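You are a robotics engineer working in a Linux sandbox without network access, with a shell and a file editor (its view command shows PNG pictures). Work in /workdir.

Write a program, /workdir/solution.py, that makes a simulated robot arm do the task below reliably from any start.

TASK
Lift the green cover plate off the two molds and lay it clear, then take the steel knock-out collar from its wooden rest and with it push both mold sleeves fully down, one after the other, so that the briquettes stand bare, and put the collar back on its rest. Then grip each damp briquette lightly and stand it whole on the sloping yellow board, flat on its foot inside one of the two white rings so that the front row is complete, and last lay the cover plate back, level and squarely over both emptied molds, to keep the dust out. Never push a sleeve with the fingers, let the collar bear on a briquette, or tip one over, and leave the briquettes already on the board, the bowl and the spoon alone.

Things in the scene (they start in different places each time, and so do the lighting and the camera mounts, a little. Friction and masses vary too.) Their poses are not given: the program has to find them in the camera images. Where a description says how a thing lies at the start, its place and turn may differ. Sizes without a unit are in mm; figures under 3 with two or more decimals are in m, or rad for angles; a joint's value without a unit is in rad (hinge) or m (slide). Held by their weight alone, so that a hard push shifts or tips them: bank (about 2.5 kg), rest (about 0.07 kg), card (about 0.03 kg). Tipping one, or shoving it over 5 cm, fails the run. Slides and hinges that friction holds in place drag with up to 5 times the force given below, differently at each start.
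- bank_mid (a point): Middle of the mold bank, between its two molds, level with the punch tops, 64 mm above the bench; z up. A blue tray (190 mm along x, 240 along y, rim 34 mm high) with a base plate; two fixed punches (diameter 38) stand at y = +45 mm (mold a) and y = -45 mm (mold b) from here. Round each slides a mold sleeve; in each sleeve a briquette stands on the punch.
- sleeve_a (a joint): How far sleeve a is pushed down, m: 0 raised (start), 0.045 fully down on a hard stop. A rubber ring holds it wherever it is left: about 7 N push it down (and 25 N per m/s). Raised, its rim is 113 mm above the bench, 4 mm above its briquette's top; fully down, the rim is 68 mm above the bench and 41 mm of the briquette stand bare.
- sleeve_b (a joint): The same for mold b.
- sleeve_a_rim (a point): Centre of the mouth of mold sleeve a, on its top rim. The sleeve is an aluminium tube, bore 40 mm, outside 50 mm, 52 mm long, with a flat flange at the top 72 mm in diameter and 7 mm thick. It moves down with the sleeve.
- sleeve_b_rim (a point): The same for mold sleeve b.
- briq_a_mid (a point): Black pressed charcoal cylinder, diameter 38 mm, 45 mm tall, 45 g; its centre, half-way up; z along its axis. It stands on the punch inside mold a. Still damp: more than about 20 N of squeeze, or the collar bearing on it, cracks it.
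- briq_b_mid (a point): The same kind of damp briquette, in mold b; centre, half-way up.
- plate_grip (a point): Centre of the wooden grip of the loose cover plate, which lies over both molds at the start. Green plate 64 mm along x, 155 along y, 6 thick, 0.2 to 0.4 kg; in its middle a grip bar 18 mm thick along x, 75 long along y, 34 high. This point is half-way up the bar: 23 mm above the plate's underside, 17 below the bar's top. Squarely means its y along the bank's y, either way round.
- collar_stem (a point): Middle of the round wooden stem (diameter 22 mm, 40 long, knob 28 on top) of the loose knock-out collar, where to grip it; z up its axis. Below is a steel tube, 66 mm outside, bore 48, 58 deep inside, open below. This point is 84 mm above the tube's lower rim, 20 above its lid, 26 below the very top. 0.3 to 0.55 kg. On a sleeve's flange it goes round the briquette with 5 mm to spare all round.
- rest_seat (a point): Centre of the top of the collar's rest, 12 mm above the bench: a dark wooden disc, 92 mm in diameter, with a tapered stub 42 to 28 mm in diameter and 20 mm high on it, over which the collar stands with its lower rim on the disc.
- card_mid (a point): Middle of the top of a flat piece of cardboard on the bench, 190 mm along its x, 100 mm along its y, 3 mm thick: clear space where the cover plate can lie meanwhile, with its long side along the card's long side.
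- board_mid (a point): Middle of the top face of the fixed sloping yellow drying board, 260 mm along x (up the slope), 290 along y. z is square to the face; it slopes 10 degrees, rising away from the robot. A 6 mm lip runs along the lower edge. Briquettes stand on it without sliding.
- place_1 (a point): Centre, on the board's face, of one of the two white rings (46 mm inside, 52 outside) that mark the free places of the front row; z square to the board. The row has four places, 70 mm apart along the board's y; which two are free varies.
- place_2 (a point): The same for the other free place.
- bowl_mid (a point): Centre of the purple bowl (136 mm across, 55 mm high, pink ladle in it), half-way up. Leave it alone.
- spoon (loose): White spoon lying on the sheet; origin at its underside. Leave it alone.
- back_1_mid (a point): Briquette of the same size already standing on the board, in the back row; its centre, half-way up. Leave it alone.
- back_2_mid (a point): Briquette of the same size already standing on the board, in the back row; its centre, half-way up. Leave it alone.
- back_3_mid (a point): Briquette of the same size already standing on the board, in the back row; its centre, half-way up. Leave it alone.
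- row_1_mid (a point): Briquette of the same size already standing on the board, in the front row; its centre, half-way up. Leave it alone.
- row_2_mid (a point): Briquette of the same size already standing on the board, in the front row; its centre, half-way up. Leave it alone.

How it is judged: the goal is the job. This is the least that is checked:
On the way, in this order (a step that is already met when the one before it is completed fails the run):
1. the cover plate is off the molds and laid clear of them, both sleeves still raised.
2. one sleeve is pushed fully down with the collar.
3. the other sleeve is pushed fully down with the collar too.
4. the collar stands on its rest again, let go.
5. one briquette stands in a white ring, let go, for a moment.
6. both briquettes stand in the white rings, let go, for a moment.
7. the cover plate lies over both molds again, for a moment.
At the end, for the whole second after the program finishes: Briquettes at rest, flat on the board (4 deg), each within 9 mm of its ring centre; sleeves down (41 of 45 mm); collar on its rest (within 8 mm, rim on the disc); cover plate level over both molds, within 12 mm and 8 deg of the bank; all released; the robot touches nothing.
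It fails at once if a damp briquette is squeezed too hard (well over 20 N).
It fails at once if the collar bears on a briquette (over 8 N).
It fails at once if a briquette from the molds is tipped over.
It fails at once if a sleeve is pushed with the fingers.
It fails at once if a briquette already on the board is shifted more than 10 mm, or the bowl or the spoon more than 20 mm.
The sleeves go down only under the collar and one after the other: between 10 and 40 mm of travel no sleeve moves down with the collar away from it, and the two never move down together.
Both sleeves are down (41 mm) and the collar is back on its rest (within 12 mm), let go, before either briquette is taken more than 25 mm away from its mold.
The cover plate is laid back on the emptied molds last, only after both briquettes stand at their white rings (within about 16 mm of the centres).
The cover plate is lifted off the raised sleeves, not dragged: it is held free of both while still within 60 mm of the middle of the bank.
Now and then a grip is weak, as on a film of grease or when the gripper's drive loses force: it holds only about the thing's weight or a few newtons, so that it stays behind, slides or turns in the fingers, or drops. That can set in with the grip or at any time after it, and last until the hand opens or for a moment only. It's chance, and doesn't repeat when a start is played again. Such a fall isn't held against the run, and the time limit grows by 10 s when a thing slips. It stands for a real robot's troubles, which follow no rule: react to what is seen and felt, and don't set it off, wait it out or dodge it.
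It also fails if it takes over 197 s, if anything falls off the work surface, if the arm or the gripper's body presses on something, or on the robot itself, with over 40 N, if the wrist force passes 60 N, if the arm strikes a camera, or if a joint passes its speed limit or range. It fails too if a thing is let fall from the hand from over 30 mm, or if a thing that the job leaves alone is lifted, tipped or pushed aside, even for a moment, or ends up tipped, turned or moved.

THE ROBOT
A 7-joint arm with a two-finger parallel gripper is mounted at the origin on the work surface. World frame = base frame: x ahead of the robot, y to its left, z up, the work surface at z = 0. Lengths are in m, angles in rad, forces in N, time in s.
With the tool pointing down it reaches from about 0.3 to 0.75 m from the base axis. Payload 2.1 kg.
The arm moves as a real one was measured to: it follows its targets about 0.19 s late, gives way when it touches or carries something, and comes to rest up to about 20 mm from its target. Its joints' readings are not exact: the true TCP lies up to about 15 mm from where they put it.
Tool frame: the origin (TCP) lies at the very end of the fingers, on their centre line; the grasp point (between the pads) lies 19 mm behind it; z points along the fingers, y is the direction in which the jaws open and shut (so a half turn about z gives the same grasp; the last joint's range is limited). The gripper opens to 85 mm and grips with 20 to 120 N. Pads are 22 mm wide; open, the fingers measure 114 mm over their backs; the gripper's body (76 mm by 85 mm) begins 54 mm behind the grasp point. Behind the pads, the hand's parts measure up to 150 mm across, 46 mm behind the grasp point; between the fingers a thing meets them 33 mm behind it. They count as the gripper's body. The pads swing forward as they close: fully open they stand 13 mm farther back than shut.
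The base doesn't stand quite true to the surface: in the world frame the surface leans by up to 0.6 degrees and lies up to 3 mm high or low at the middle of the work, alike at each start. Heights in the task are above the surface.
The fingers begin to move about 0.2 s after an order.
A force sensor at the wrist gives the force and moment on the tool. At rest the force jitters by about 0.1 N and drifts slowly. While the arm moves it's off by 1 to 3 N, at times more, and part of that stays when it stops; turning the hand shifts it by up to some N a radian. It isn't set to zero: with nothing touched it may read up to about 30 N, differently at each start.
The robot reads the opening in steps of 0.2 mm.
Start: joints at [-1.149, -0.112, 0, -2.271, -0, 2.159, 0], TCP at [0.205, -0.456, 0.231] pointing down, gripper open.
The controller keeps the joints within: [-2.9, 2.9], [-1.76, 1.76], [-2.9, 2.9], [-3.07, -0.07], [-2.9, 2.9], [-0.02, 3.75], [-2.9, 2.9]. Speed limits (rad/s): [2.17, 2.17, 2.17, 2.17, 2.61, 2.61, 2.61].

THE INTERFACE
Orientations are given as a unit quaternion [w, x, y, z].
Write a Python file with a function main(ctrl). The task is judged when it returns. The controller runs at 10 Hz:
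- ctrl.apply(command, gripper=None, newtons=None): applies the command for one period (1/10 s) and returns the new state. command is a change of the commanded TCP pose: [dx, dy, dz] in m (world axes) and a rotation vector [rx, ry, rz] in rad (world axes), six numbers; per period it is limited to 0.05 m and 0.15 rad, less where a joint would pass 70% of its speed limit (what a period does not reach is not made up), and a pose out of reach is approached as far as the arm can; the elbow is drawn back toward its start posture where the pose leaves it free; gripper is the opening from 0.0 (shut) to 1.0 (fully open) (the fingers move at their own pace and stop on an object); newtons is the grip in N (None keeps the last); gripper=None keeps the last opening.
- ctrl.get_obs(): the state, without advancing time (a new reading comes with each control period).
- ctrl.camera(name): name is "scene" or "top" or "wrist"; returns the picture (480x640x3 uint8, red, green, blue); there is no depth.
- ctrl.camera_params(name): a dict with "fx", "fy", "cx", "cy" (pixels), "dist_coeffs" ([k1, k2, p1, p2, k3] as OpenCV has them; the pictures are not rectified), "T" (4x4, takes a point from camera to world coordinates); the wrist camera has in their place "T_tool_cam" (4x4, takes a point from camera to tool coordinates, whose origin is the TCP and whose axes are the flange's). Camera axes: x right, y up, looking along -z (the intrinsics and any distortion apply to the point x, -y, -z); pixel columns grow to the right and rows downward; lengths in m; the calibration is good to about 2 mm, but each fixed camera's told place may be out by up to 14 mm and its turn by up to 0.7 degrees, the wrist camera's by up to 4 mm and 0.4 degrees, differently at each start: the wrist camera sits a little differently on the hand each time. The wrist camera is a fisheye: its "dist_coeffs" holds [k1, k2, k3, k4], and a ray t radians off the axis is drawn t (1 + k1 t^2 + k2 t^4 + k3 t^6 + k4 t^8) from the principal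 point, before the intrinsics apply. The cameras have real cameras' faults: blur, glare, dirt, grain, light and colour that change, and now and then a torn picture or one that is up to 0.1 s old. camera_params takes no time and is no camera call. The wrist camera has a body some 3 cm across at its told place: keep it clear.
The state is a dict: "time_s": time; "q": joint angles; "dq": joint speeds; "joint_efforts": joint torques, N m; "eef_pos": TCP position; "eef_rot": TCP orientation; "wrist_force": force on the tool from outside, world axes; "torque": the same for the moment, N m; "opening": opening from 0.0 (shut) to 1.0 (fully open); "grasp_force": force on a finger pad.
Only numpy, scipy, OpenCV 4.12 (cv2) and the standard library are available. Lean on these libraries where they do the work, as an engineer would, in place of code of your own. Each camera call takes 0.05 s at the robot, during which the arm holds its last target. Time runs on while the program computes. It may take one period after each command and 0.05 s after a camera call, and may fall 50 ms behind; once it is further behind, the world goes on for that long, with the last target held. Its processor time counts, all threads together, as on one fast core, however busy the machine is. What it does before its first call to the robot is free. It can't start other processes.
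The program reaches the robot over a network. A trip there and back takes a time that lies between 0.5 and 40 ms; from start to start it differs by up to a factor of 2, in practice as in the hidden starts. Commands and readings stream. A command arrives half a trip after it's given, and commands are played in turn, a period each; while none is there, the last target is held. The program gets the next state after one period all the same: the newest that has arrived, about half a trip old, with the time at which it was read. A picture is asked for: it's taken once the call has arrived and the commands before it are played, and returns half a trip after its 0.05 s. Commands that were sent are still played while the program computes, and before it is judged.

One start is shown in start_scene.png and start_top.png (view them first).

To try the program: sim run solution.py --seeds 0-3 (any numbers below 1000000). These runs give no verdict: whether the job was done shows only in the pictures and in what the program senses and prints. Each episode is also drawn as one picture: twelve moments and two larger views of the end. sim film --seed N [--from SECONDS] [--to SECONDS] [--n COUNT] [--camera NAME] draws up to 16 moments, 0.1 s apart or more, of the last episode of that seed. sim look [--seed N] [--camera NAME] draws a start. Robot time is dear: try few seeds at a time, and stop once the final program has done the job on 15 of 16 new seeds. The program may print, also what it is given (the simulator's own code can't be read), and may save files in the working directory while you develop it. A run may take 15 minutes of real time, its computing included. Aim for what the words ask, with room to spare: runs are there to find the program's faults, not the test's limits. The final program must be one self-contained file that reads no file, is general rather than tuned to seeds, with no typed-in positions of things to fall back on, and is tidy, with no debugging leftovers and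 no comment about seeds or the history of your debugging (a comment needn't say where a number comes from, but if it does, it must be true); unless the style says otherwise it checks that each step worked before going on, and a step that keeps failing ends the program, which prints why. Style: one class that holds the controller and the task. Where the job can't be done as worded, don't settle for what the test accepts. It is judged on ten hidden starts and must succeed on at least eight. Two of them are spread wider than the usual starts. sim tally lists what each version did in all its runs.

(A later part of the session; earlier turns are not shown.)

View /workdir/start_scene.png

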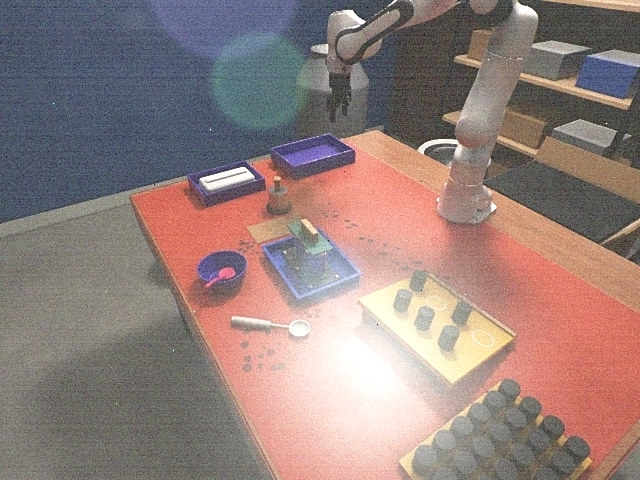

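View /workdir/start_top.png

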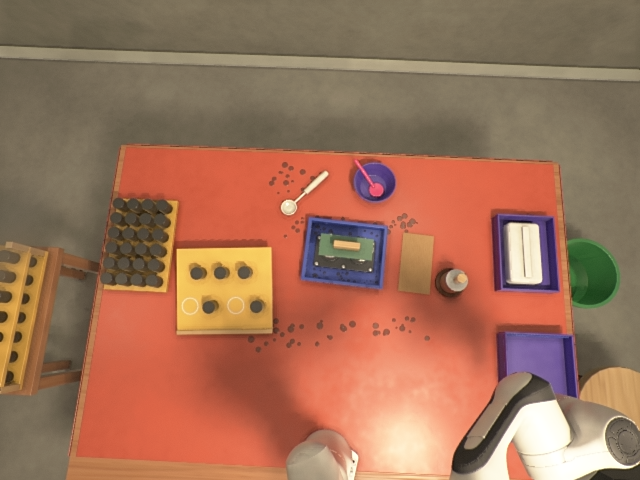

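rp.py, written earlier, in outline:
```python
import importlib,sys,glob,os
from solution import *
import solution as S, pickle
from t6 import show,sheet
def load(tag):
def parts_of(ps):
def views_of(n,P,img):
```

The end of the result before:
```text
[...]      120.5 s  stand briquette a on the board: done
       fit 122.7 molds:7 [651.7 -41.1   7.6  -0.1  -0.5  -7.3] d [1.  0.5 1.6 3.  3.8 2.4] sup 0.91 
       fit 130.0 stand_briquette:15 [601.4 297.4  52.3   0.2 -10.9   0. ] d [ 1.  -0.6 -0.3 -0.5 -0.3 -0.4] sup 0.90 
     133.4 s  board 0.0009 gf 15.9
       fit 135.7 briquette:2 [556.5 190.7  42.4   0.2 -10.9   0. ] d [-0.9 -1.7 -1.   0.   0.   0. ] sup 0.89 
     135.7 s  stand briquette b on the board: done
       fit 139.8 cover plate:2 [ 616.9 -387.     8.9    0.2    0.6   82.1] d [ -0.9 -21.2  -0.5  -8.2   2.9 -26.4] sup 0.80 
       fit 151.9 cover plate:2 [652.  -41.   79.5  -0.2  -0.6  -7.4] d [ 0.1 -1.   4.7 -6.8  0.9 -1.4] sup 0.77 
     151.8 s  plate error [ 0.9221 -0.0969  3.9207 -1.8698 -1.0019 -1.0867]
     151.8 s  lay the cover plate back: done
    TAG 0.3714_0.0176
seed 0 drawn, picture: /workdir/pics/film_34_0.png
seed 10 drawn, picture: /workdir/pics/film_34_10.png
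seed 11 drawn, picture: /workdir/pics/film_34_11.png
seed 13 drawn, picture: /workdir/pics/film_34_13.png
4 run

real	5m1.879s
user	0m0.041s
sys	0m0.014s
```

```bash
cd /workdir; python3 rp.py 0.3537_0.0039 ; cp m1.png m2.png; python3 rp.py 0.3443_-0.0075,0.3544_0.0053,0.3714_0.0176 return,aim,collar:4
```

View /workdir/m2.png

View /workdir/m1.png

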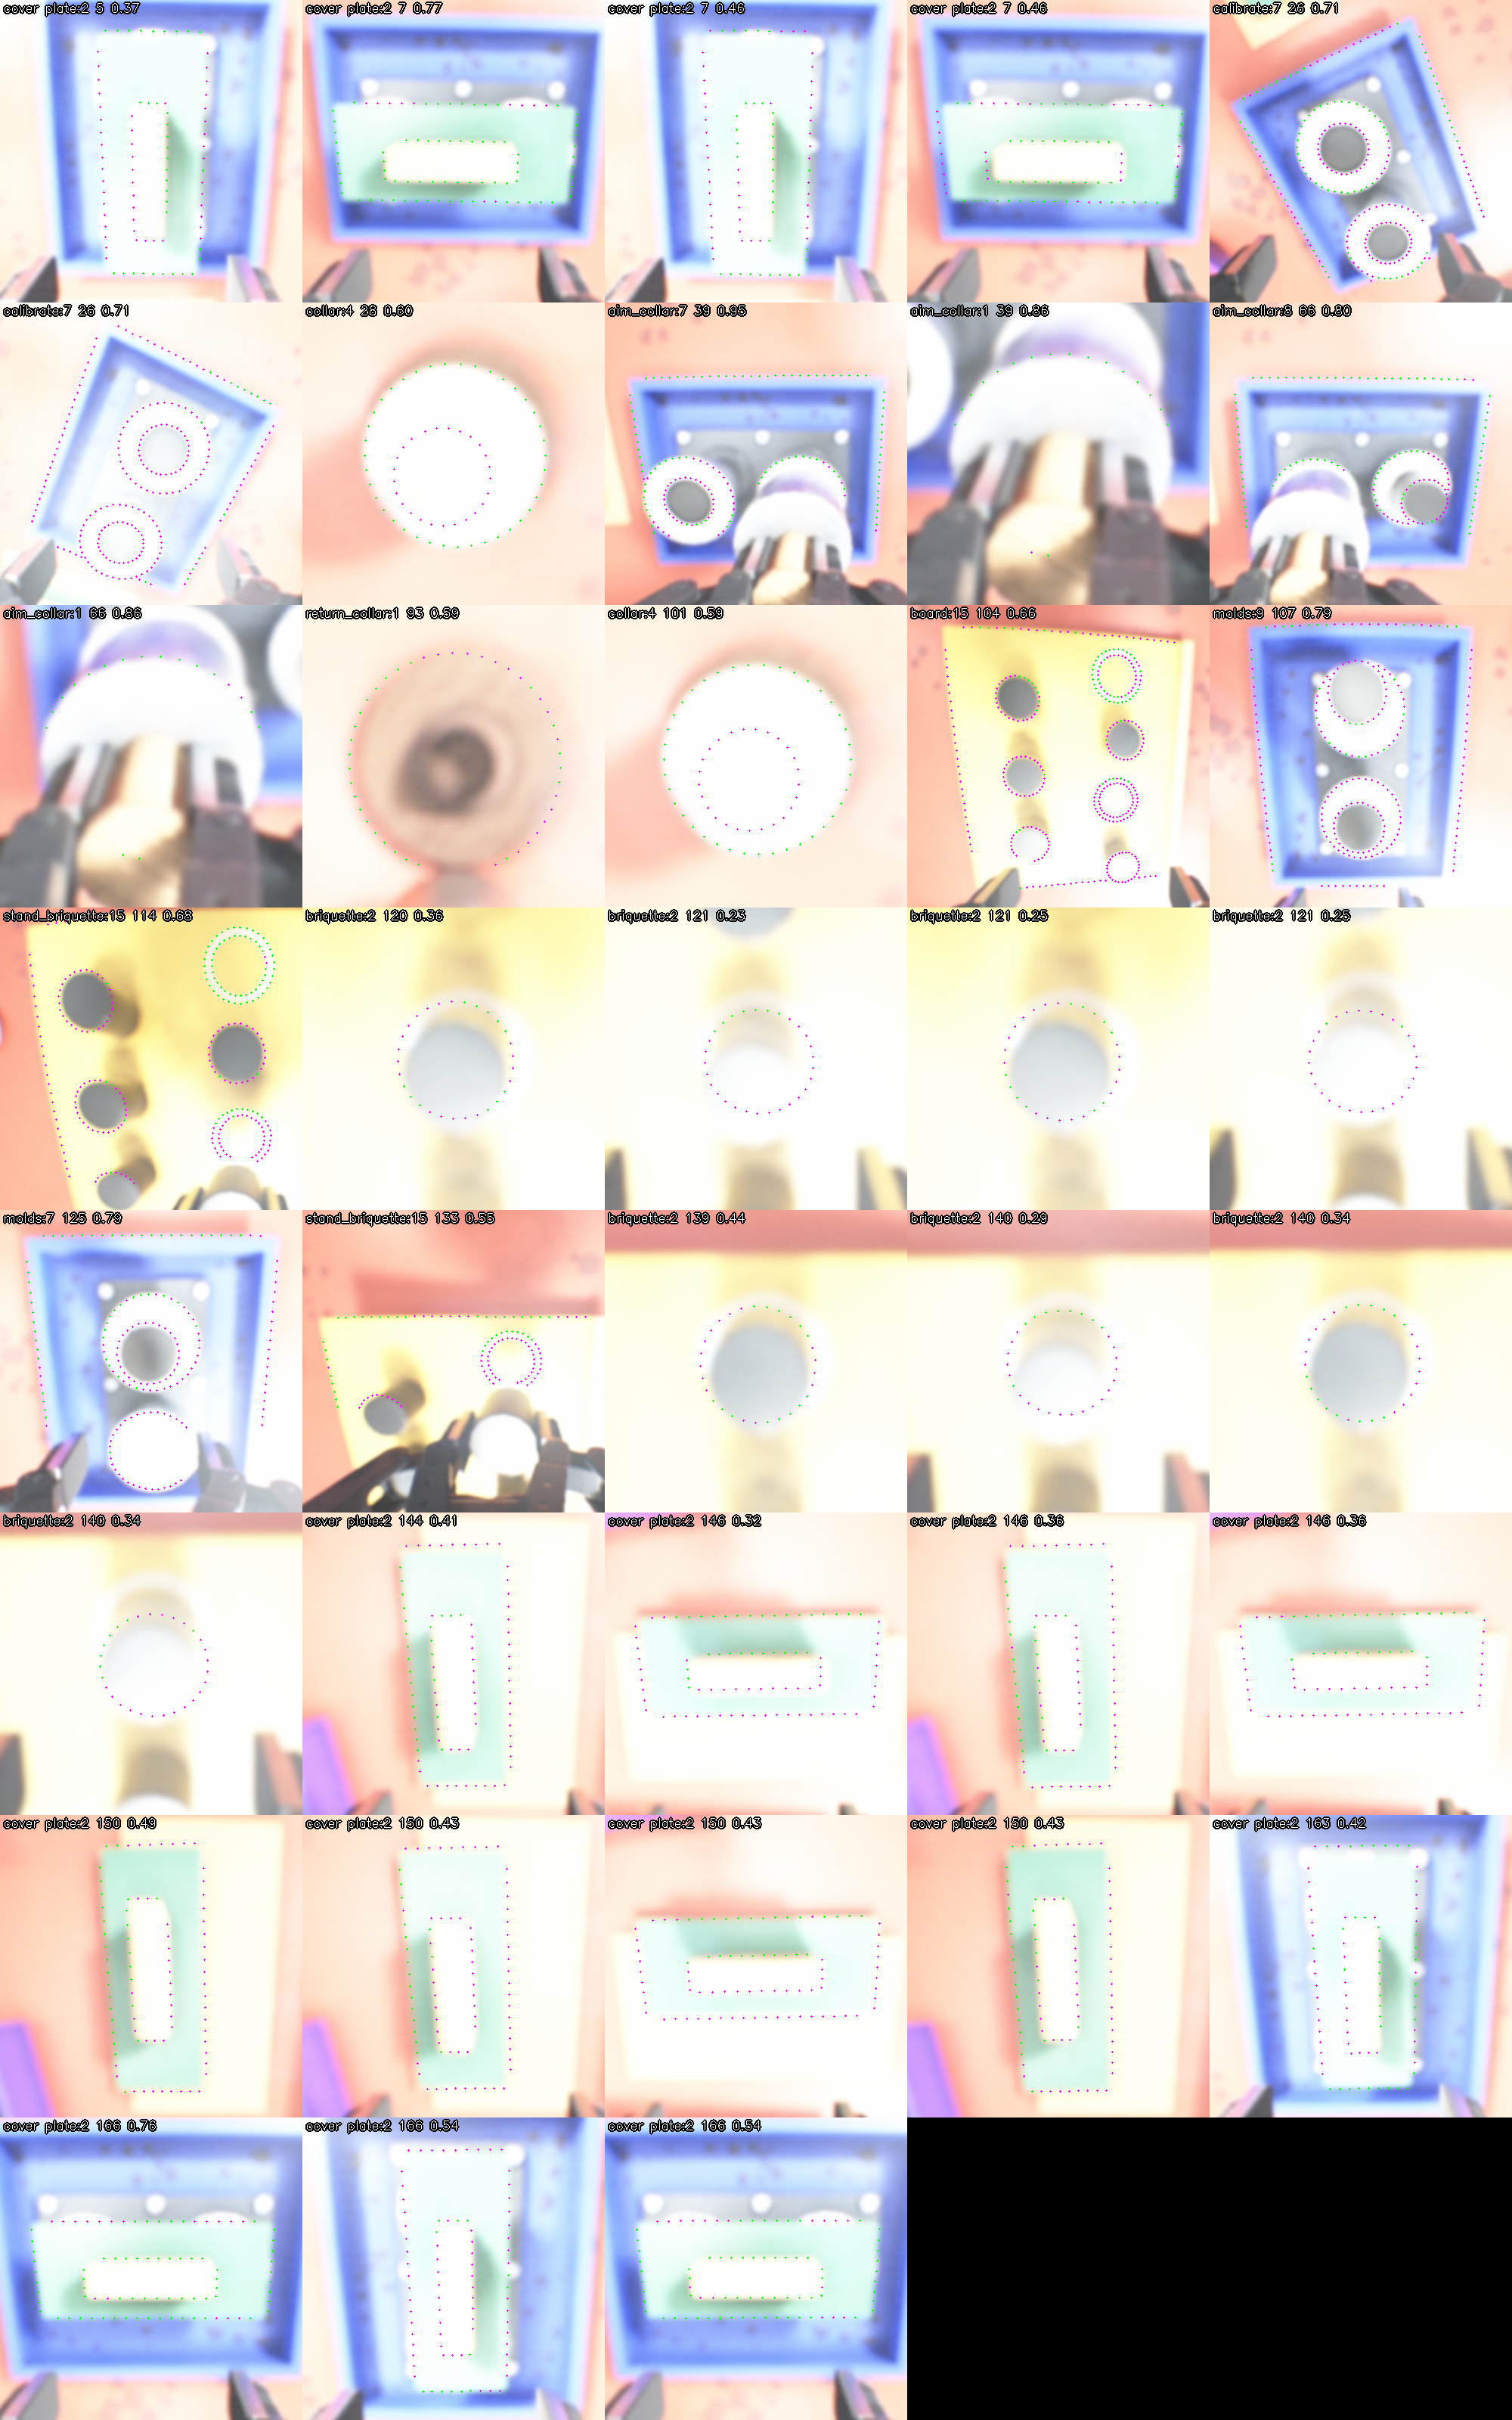

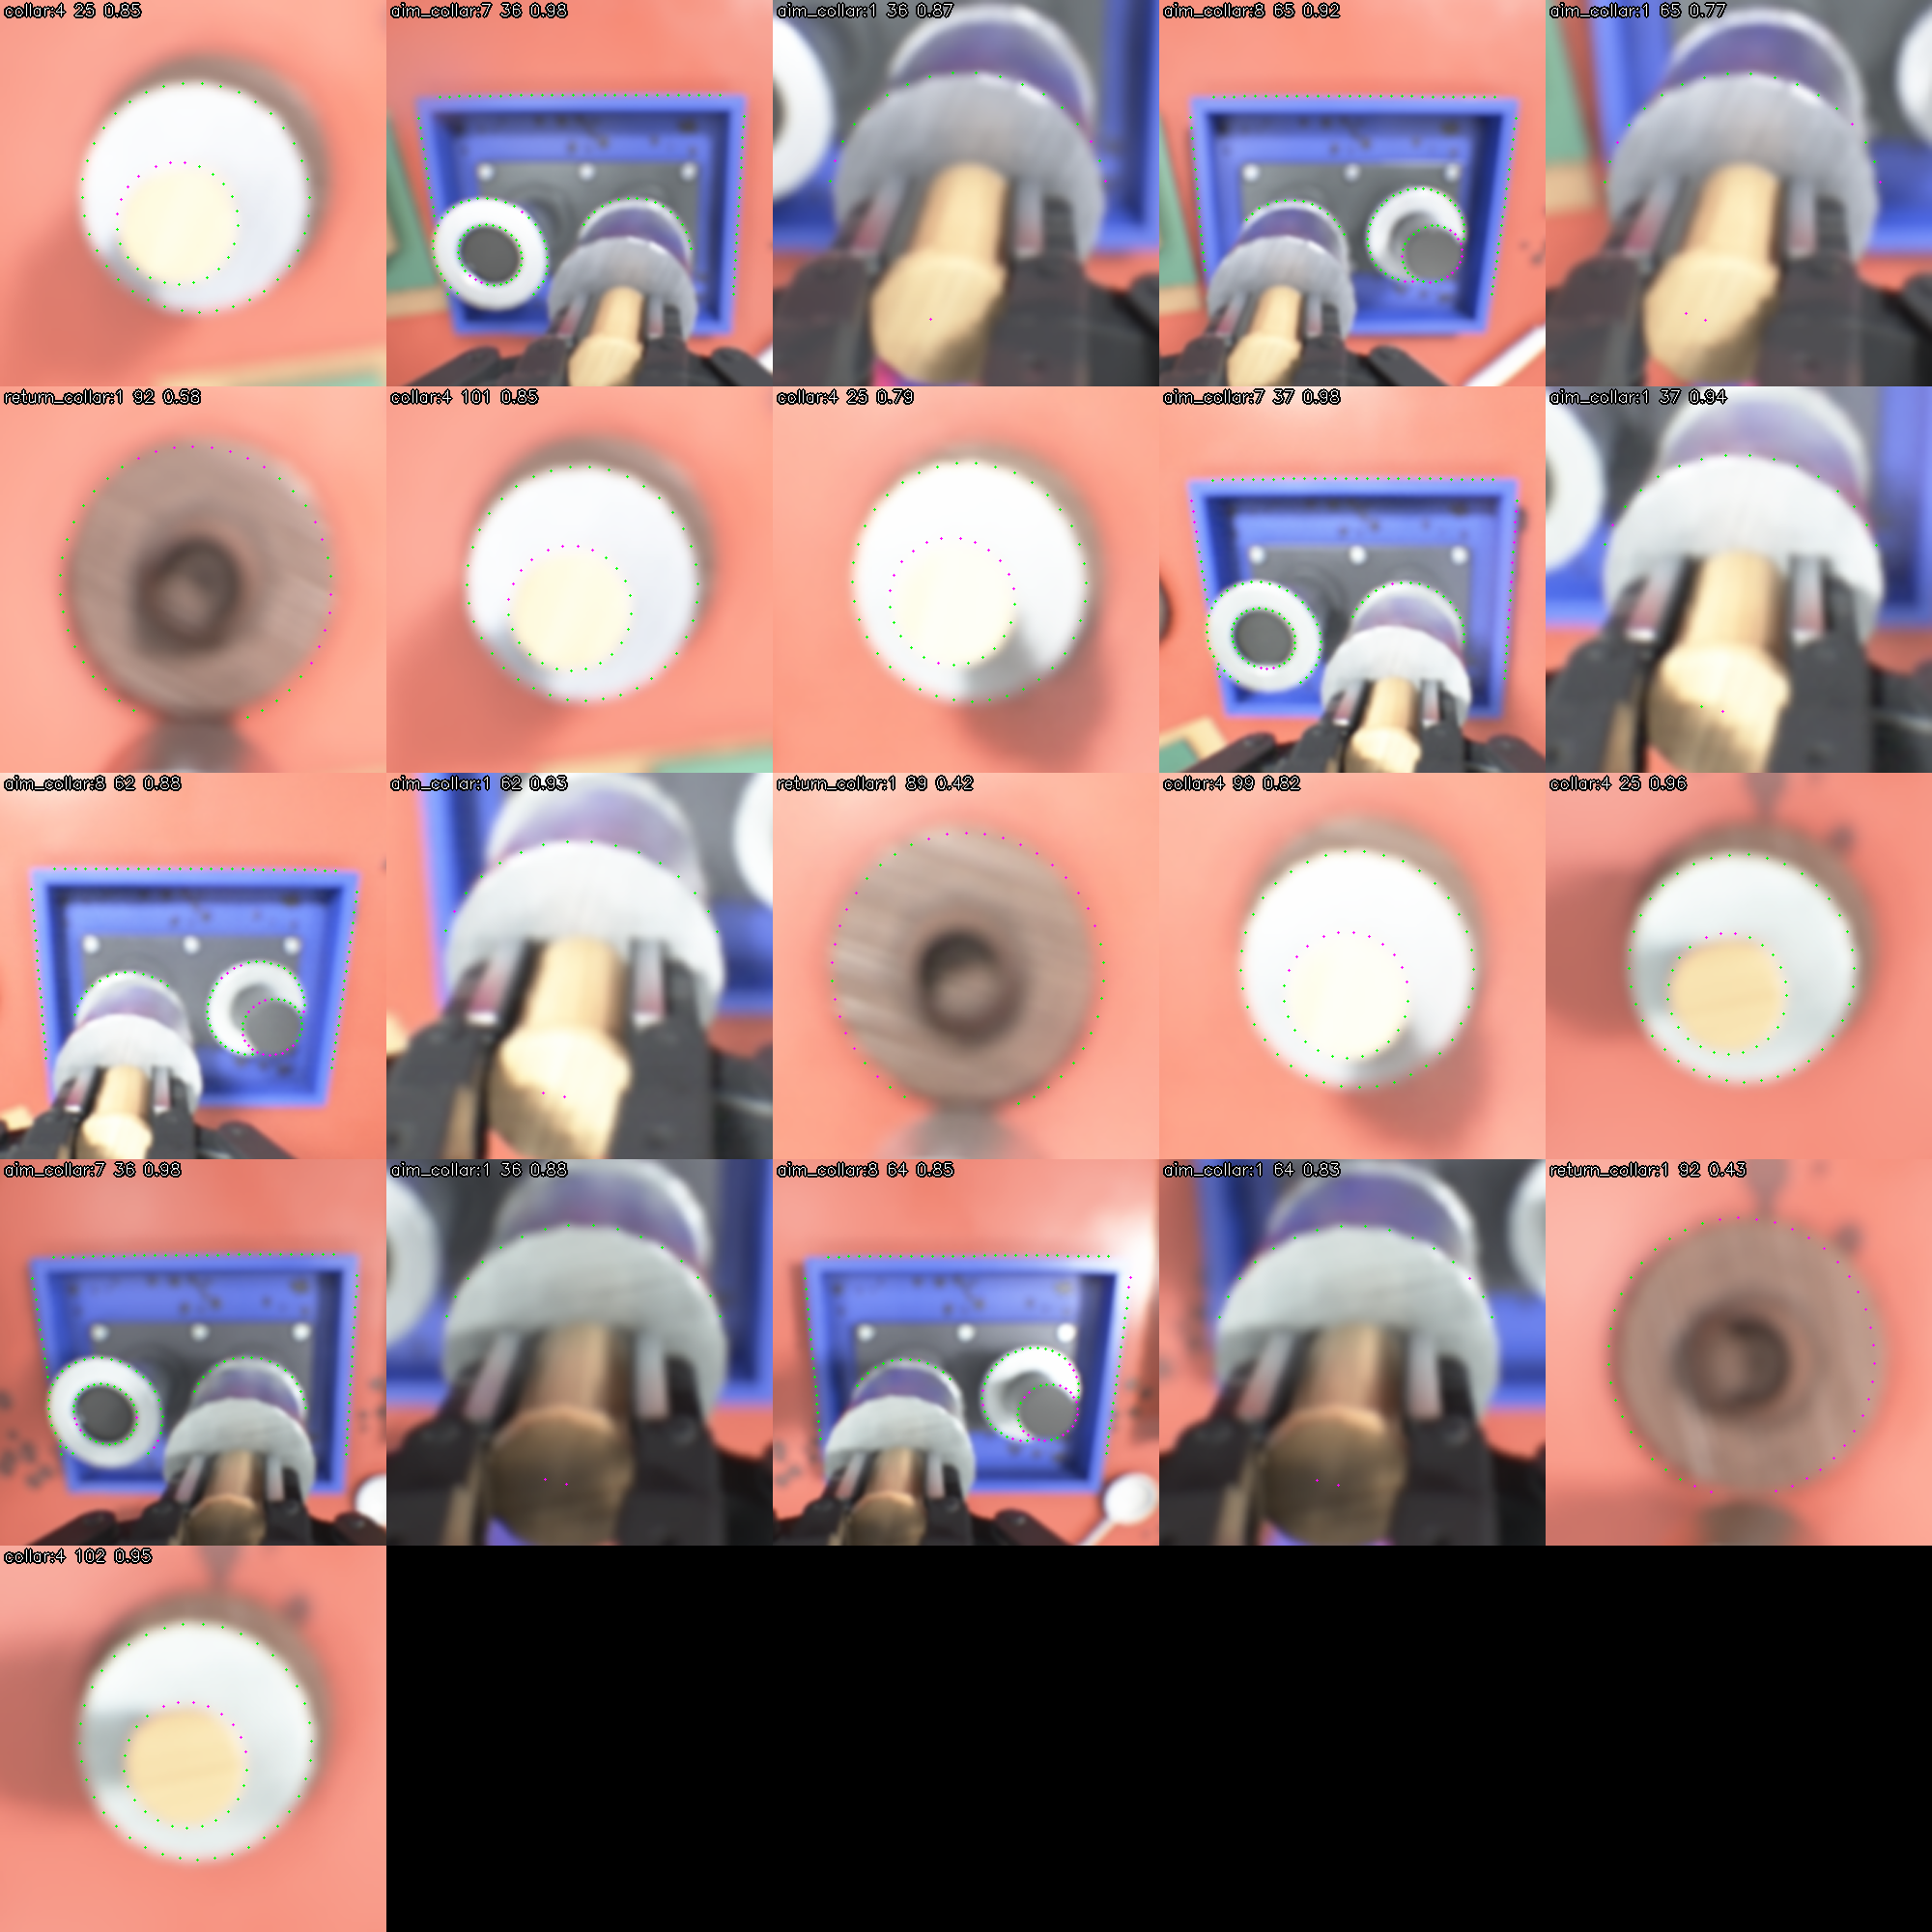

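```bash
cd /workdir; cat > t10.py <<'E'
from rp import *
import time
mv0=S.make_view
def tone(c,a):
    def mv(pictures,*x,**k):
        v=mv0(pictures,*x,**k)
        if c:
            sm=cv2.GaussianBlur(-a*np.log(1-cv2.GaussianBlur(np.median(pictures,axis=0).astype('f4'),(0,0),.7)/c),(0,0),.9)
            v.gradient=[cv2.Sobel(sm,-1,*o,scale=1/8) for o in((1,0),(0,1))]
        return v
    return mv
import rp
G=(.65,-.72,.2)
for tag in sys.argv[1].split(','):
    P,log,notes,img=load(tag);print(tag)
    for n in notes[5:]:
        if len(n['views'])>1 and not n['name'].startswith('cal'):continue
        row='%-18s'%n['name']
        for c,a in((0,0),(290,150),(266,120)):
            rp.make_view=tone(c,a)
            V=views_of(n,P,img);parts=parts_of(n['parts'])
            for p in parts:
                if c and p.colour==GREEN:p.colour=G
                if c and n['name'].startswith('return'):p.colour=(.85,-.4,-.3)
            r=fit(V,parts,n['guess'],n['spread'],n['reach'],n['k']['mount_spread'])
            row+=' | %-18s %.2f %-22s'%(twist_between(n['guess'],r.pose)[:3]*1e3,r.support,r.swelling)
        print(row)
E
python3 t10.py 0.3537_0.0039,0.3443_-0.0075,0.3544_0.0053
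```

```text
0.3537_0.0039
cover plate:2      | [ 1.  -9.7 10.4]   0.37 [-0.   0.2]            | [ -0.3 -10.    8.2] 0.60 [0.8 0.2]              | [ -1.1 -10.3   6.8] 0.76 [0.7 0.2]             
cover plate:2      | [ 1.  -6.6  7.6]   0.77 [0.5 0.2]              | [ 1.5 -7.5  4.7]   0.83 [ 0.4 -0.1]            | [ 2.1 -7.8  3.1]   0.94 [ 0.3 -0.3]           
calibrate:7        | [-1.7 -2.1 -2.5]   0.71 [ 1.3 -1.9  1.3]       | [-2.1 -1.8 -2.8]   0.86 [ 1.3 -1.7  1.3]       | [-2.2 -1.8 -3.2]   0.92 [ 1.3 -1.6  1.1]      
collar:4           | [ 0.8 -5.9  4.4]   0.60 [ 0.3 -0. ]            | [ 0.9 -6.   3. ]   0.63 [ 0.2 -0. ]            | [ 0.9 -6.2  1.6]   0.66 [ 0.2 -0.1]           
aim_collar:7       | [-1.4 -0.8 -0.4]   0.95 [ 1.  -1.6  0.2]       | [-0.2 -0.3  0.2]   0.99 [ 0.8 -1.4  0.5]       | [ 0.2 -0.3  0. ]   1.00 [ 0.7 -1.2  0.4]      
aim_collar:1       | [0.9 0.2 0. ]      0.86 [-0.2]                 | [1.  0.2 0. ]      0.94 [-0.3]                 | [1.1 0.1 0. ]      0.89 [-0.3]                
aim_collar:8       | [-0.3 -1.5  0.3]   0.80 [ 0.9 -1.3 -0.1]       | [ 0.9 -0.7  0.4]   0.91 [ 1.1 -1.   0.2]       | [ 1.4 -0.4  0.3]   0.92 [ 1.  -0.8  0.2]      
aim_collar:1       | [1.  0.3 0. ]      0.86 [-0.2]                 | [1.  0.3 0. ]      0.93 [-0.3]                 | [1.1 0.3 0. ]      0.88 [-0.3]                
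return_collar:1    | [ 2.3 -5.1 -0.1]   0.59 [-0.1]                 | [ 2.1 -1.7 -2.5]   0.68 [-1.2]                 | [ 1.9 -2.3 -2.2]   0.85 [-1.]                 
collar:4           | [-0.2 -0.8  7.3]   0.59 [0.4 0. ]              | [-0.1 -1.   6.2]   0.63 [0.3 0. ]              | [ 0.1 -1.1  5.5]   0.63 [0.2 0.1]             
board:15           | [ 1.7  4.5 -5.6]   0.66 [ 0.9 -1.2  1.7 -1.9]  | [ 1.4  4.7 -5.3]   0.78 [ 0.8 -1.1  1.3 -1.4]  | [ 1.4  4.7 -5.3]   0.77 [ 0.5 -1.   1.  -1.2] 
molds:9            | [ 1.3  5.  -0.1]   0.79 [ 1.7 -2.1  1.5]       | [ 1.5  5.  -0.5]   0.84 [ 1.5 -1.8  1.3]       | [ 1.8  4.6 -1. ]   0.86 [ 1.4 -1.6  0.8]      
stand_briquette:15 | [-1.4  1.6 -0.3]   0.68 [ 0.3 -0.9  1.9 -2.2]  | [-1.5  1.4 -0.9]   0.73 [-0.2 -0.5  1.7 -1.6]  | [-1.6  1.4 -0.7]   0.73 [-0.3 -0.4  1.3 -1.3] 
briquette:2        | [ 0.3 -3.4 -0.3]   0.36 [-0.2]                 | [ 0.2 -3.5 -0.3]   0.46 [-0.2]                 | [ 0.2 -3.4 -0.2]   0.47 [-0.1]                
briquette:2        | [ -1.8 -10.9  -0.5] 0.23 [0.]                   | [ -0.5 -10.8  -0.5] 0.27 [-0.]                  | [ -0.4 -10.8  -0.4] 0.28 [0.]                  
molds:7            | [ 1.3 -1.1  2.1]   0.79 [ 1.6 -2.2  0.9]       | [ 0.8 -0.5  2.1]   0.90 [ 1.5 -2.2  1. ]       | [ 0.8 -0.3  1.6]   0.95 [ 1.5 -1.9  0.8]      
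stand_briquette:15 | [ 1.3 -1.6  2.3]   0.55 [-0.2 -1.   1.   0. ]  | [ 1.7 -0.9  1.5]   0.79 [ 0.2 -1.3  0.9 -0.2]  | [ 1.7 -0.6  0.8]   0.85 [ 0.4 -1.2  0.8 -0.2] 
briquette:2        | [-0.1 -2.4 -0.7]   0.44 [-0.5]                 | [-1.6 -2.6 -0.7]   0.44 [-0.4]                 | [-2.  -2.5 -0.7]   0.44 [-0.5]                
briquette:2        | [ -0.4 -10.6  -0.4] 0.29 [0.1]                  | [  0.7 -10.8  -0.6] 0.33 [-0.2]                 | [  0.9 -11.2  -0.8] 0.43 [-0.3]                
cover plate:2      | [ -5.4 -21.2   1.7] 0.41 [ 1.  -0.2]            | [ -3.4 -24.5  -7. ] 0.74 [ 0.4 -0.6]            | [ -3.6 -24.1  -6.3] 0.81 [ 0.6 -0.4]           
cover plate:2      | [ -1.6 -23.4  -5.7] 0.32 [-0.2 -0.1]            | [ -3.7 -23.   -9.9] 0.73 [-0.6 -0.5]            | [ -3.7 -22.8  -8.5] 0.75 [-0.7 -0.6]           
cover plate:2      | [ -3.8 -21.8   0.5] 0.49 [ 0.9 -0.1]            | [ -4.7 -23.7  -4.9] 0.81 [ 0.9 -0.5]            | [ -4.8 -23.7  -4.4] 0.84 [ 0.7 -0.2]           
cover plate:2      | [1.  2.1 9. ]      0.42 [0.5 0.1]              | [-0.3 -0.1  2.8]   0.59 [0.8 0.2]              | [-0.8 -0.4  0.4]   0.75 [0.9 0. ]             
cover plate:2      | [-1.1 -0.1  1.6]   0.76 [0.7 0.1]              | [-0.6 -0.4 -1.2]   0.84 [ 0.8 -0. ]            | [-0.2 -0.7 -2. ]   0.88 [ 0.5 -0.5]           
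0.3443_-0.0075
cover plate:2      | [  6.2 -14.9   3.3] 0.83 [ 0.3 -0.1]            | [  5.8 -15.7   3. ] 0.92 [-0.2 -0.4]            | [  5.6 -15.9   2. ] 0.92 [-0.5 -0.2]           
calibrate:7        | [ 2.5 -0.2 -2.1]   0.99 [ 0.4 -1.   0.8]       | [ 2.3  0.3 -2.5]   0.99 [-0.1 -0.2  0.4]       | [ 2.1  0.5 -2.7]   0.99 [-0.4  0.1  0.2]      
collar:4           | [ 0.8 -6.2  0.3]   0.85 [ 0.1 -0.2]            | [ 1.2 -6.6 -3.1]   0.96 [-0.1 -0.2]            | [ 1.3 -6.9 -4.7]   1.00 [-0.2 -0.3]           
aim_collar:7       | [ 0.3 -0.3  0.5]   0.98 [ 0.  -0.8  0.6]       | [ 0.3 -0.1  0.5]   0.98 [-0.5 -0.1  0.3]       | [ 0.3 -0.1  0.4]   0.98 [-0.7  0.3  0.2]      
aim_collar:1       | [0.1 0.3 0. ]      0.87 [-0.3]                 | [0.2 0.3 0. ]      0.81 [-0.3]                 | [0.4 0.3 0. ]      0.81 [-0.3]                
aim_collar:8       | [ 0.2 -0.8  0.9]   0.92 [ 0.4 -0.7  0.3]       | [ 0.7 -0.4 -0.2]   0.91 [-0.2 -0.3  0.2]       | [ 0.8 -0.2 -0.8]   0.91 [-0.4 -0.2  0.2]      
aim_collar:1       | [0.3 0.7 0. ]      0.77 [-0.1]                 | [0.5 0.5 0. ]      0.82 [-0.2]                 | [0.6 0.5 0. ]      0.82 [-0.3]                
return_collar:1    | [ 4.  -2.7 -0.4]   0.58 [-0.2]                 | [ 1.4 -0.8  0. ]   0.76 [0.]                   | [ 1.2 -0.7  0.8]   0.79 [0.4]                 
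collar:4           | [ 0.2 -0.2 -0.3]   0.85 [ 0.  -0.3]            | [ 0.5 -0.4 -2.8]   0.91 [-0.2 -0.3]            | [ 0.8 -0.7 -4.7]   1.00 [-0.3 -0.3]           
board:15           | [ 8.5  6.7 -4.4]   0.90 [ 0.2 -1.   1.  -1.2]  | [ 8.5  6.7 -4. ]   0.91 [-0.1 -0.7 -0.1 -0.6]  | [ 8.5  6.8 -3.9]   0.90 [-0.2 -0.5 -0.5 -0.4] 
molds:9            | [-1.1  3.5 -1. ]   0.95 [ 0.4 -1.2  0.9]       | [-1.3  3.9 -1.1]   0.95 [-0.1 -0.8  0.5]       | [-1.3  4.  -1.2]   0.95 [-0.4 -0.6  0.3]      
stand_briquette:15 | [-0.   2.   0.7]   0.87 [-0.  -0.8  0.7 -1.6]  | [-0.2  2.   0.7]   0.87 [-0.3 -0.5  0.3 -0.9]  | [-0.2  2.   0.7]   0.86 [-0.4 -0.5  0.2 -0.7] 
briquette:2        | [ 0.6 -0.2 -1. ]   0.86 [-0.8]                 | [ 0.   0.1 -0.4]   0.86 [-0.3]                 | [-0.3  0.2 -0.1]   0.85 [-0.1]                
molds:7            | [ 0.6 -0.9  0.1]   0.99 [ 0.6 -1.3  0.8]       | [ 0.5 -0.5 -1. ]   0.98 [ 0.1 -0.7  0.5]       | [ 0.4 -0.1 -1.4]   0.97 [-0.2 -0.5  0.4]      
stand_briquette:15 | [ 1.4 -0.6 -0.4]   0.92 [-0.1 -0.6  1.2 -0.3]  | [ 2.2 -0.3 -1.7]   0.92 [-0.3 -0.2  0.5 -0. ]  | [ 2.6 -0.2 -2.1]   0.92 [-0.3 -0.   0.2  0.1] 
briquette:2        | [ 0.4 -0.8 -1.4]   0.92 [-1.1]                 | [-0.  -0.7 -0.5]   0.79 [-0.4]                 | [-0.4 -0.8 -0. ]   0.79 [-0.]                 
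cover plate:2      | [-8.9 21.3 -0.3]   0.82 [1.2 0.1]              | [-8.5 20.  -0. ]   0.87 [0.3 0.7]              | [-8.5 19.8  0.9]   0.79 [-0.1  0.6]           
cover plate:2      | [-0.5  1.6  7.1]   0.77 [-0.   0.1]            | [-1.4 -2.1 -2.9]   0.90 [-0.3 -0.1]            | [-1.5 -2.  -3.5]   0.91 [-0.5 -0.1]           
0.3544_0.0053
cover plate:2      | [ 17.  -12.4   2.4] 0.84 [0.2 0.4]              | [ 17.2 -12.9   2.6] 0.88 [-0.5 -0.1]            | [ 17.1 -13.2   1.8] 0.89 [-0.7  0. ]           
calibrate:7        | [ 0.8  2.8 -1.5]   0.98 [ 0.3 -0.8  1. ]       | [ 0.3  2.6 -2. ]   0.98 [-0.2 -0.1  0.6]       | [ 0.   2.4 -2.1]   0.97 [-0.5  0.3  0.2]      
collar:4           | [-7.8 -5.   3.5]   0.79 [0.1 0.2]              | [-7.5 -5.3  0. ]   0.89 [-0.1 -0.1]            | [-7.2 -5.5 -1.7]   0.93 [-0.2 -0.1]           
aim_collar:7       | [-0.2  1.3  0.4]   0.98 [ 0.3 -0.8  1. ]       | [-0.4  0.6 -0.6]   0.99 [-0.2 -0.1  0.8]       | [-0.4  0.2 -1.1]   0.98 [-0.3  0.2  0.6]      
aim_collar:1       | [0.3 0.1 0. ]      0.94 [-0.4]                 | [0.5 0.  0. ]      0.89 [-0.5]                 | [ 0.8 -0.1  0. ]   0.89 [-0.4]                
aim_collar:8       | [ 0.  -1.9  0.4]   0.88 [ 0.3 -0.8  0.3]       | [ 0.  -1.8  0.5]   0.90 [-0.2 -0.4  0.2]       | [ 0.1 -1.9  0.5]   0.91 [-0.4 -0.2  0.1]      
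aim_collar:1       | [0.9 0.  0. ]      0.93 [-0.4]                 | [ 1.2 -0.   0. ]   0.88 [-0.4]                 | [ 1.4 -0.2  0. ]   0.88 [-0.3]                
return_collar:1    | [3.7 1.6 0. ]      0.42 [0.]                   | [ 1.4  0.8 -0.4]   0.88 [-0.2]                 | [1.4 0.9 1. ]      0.89 [0.5]                 
collar:4           | [-0.   0.5  2.7]   0.82 [0.  0.1]              | [ 0.3  0.4 -0.2]   0.97 [-0.2 -0. ]            | [ 0.5  0.2 -1.6]   0.99 [-0.3  0. ]           
board:15           | [ 9.6  7.  -2.1]   0.95 [ 0.4 -1.1  1.1 -1.3]  | [ 9.6  7.  -2.1]   0.95 [ 0.1 -0.8  0.2 -0.8]  | [ 9.6  7.  -1.9]   0.94 [ 0.1 -0.7 -0.3 -0.6] 
molds:9            | [-0.4  2.2 -1.1]   0.90 [ 0.4 -1.   1.2]       | [-0.7  2.4 -1.3]   0.91 [-0.  -0.6  0.8]       | [-1.   2.3 -1.2]   0.91 [-0.3 -0.5  0.5]      
stand_briquette:15 | [-2.1  2.5  0.4]   0.87 [ 0.1 -1.   1.  -1.6]  | [-2.1  2.3  0.2]   0.91 [-0.3 -0.5 -0.2 -0.7]  | [-2.1  2.3  0.2]   0.90 [-0.4 -0.4 -0.4 -0.4] 
briquette:2        | [ 0.5  1.  -1.4]   0.96 [-1.1]                 | [ 0.1  0.5 -0.6]   0.82 [-0.5]                 | [ 0.1  0.4 -0.5]   0.85 [-0.4]                
molds:7            | [ 0.2 -1.8  0.2]   0.93 [ 0.5 -0.3  0.8]       | [-0.1 -1.7 -0.3]   0.92 [-0.1  0.   0.5]       | [-0.3 -1.7 -0.3]   0.93 [-0.3 -0.   0.2]      
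stand_briquette:15 | [ 2.5 -0.5 -1. ]   0.89 [ 0.1 -0.7  1.2 -1.2]  | [ 2.5 -0.6 -1.4]   0.89 [-0.2 -0.4  0.1 -0.4]  | [ 2.5 -0.5 -1.4]   0.89 [-0.3 -0.4 -0.3 -0.2] 
briquette:2        | [-0.2  0.4 -1.2]   0.95 [-0.9]                 | [-0.6  0.1 -0.4]   0.89 [-0.3]                 | [-0.7 -0.3 -0.2]   0.95 [-0.1]                
cover plate:2      | [ -9.8 -21.2   1.8] 0.74 [-0.5 -0.8]            | [ -9.8 -20.3   2.8] 0.85 [-1.3  0.6]            | [ -9.7 -20.2   3.5] 0.81 [-1.6  1. ]           
cover plate:2      | [-1.5 -2.6 -1.4]   0.77 [0.3 0.4]              | [-1.3 -2.6 -4.2]   0.81 [-0.1 -0.1]            | [-1.6 -2.6 -5.6]   0.83 [-0.4 -0.1]
```

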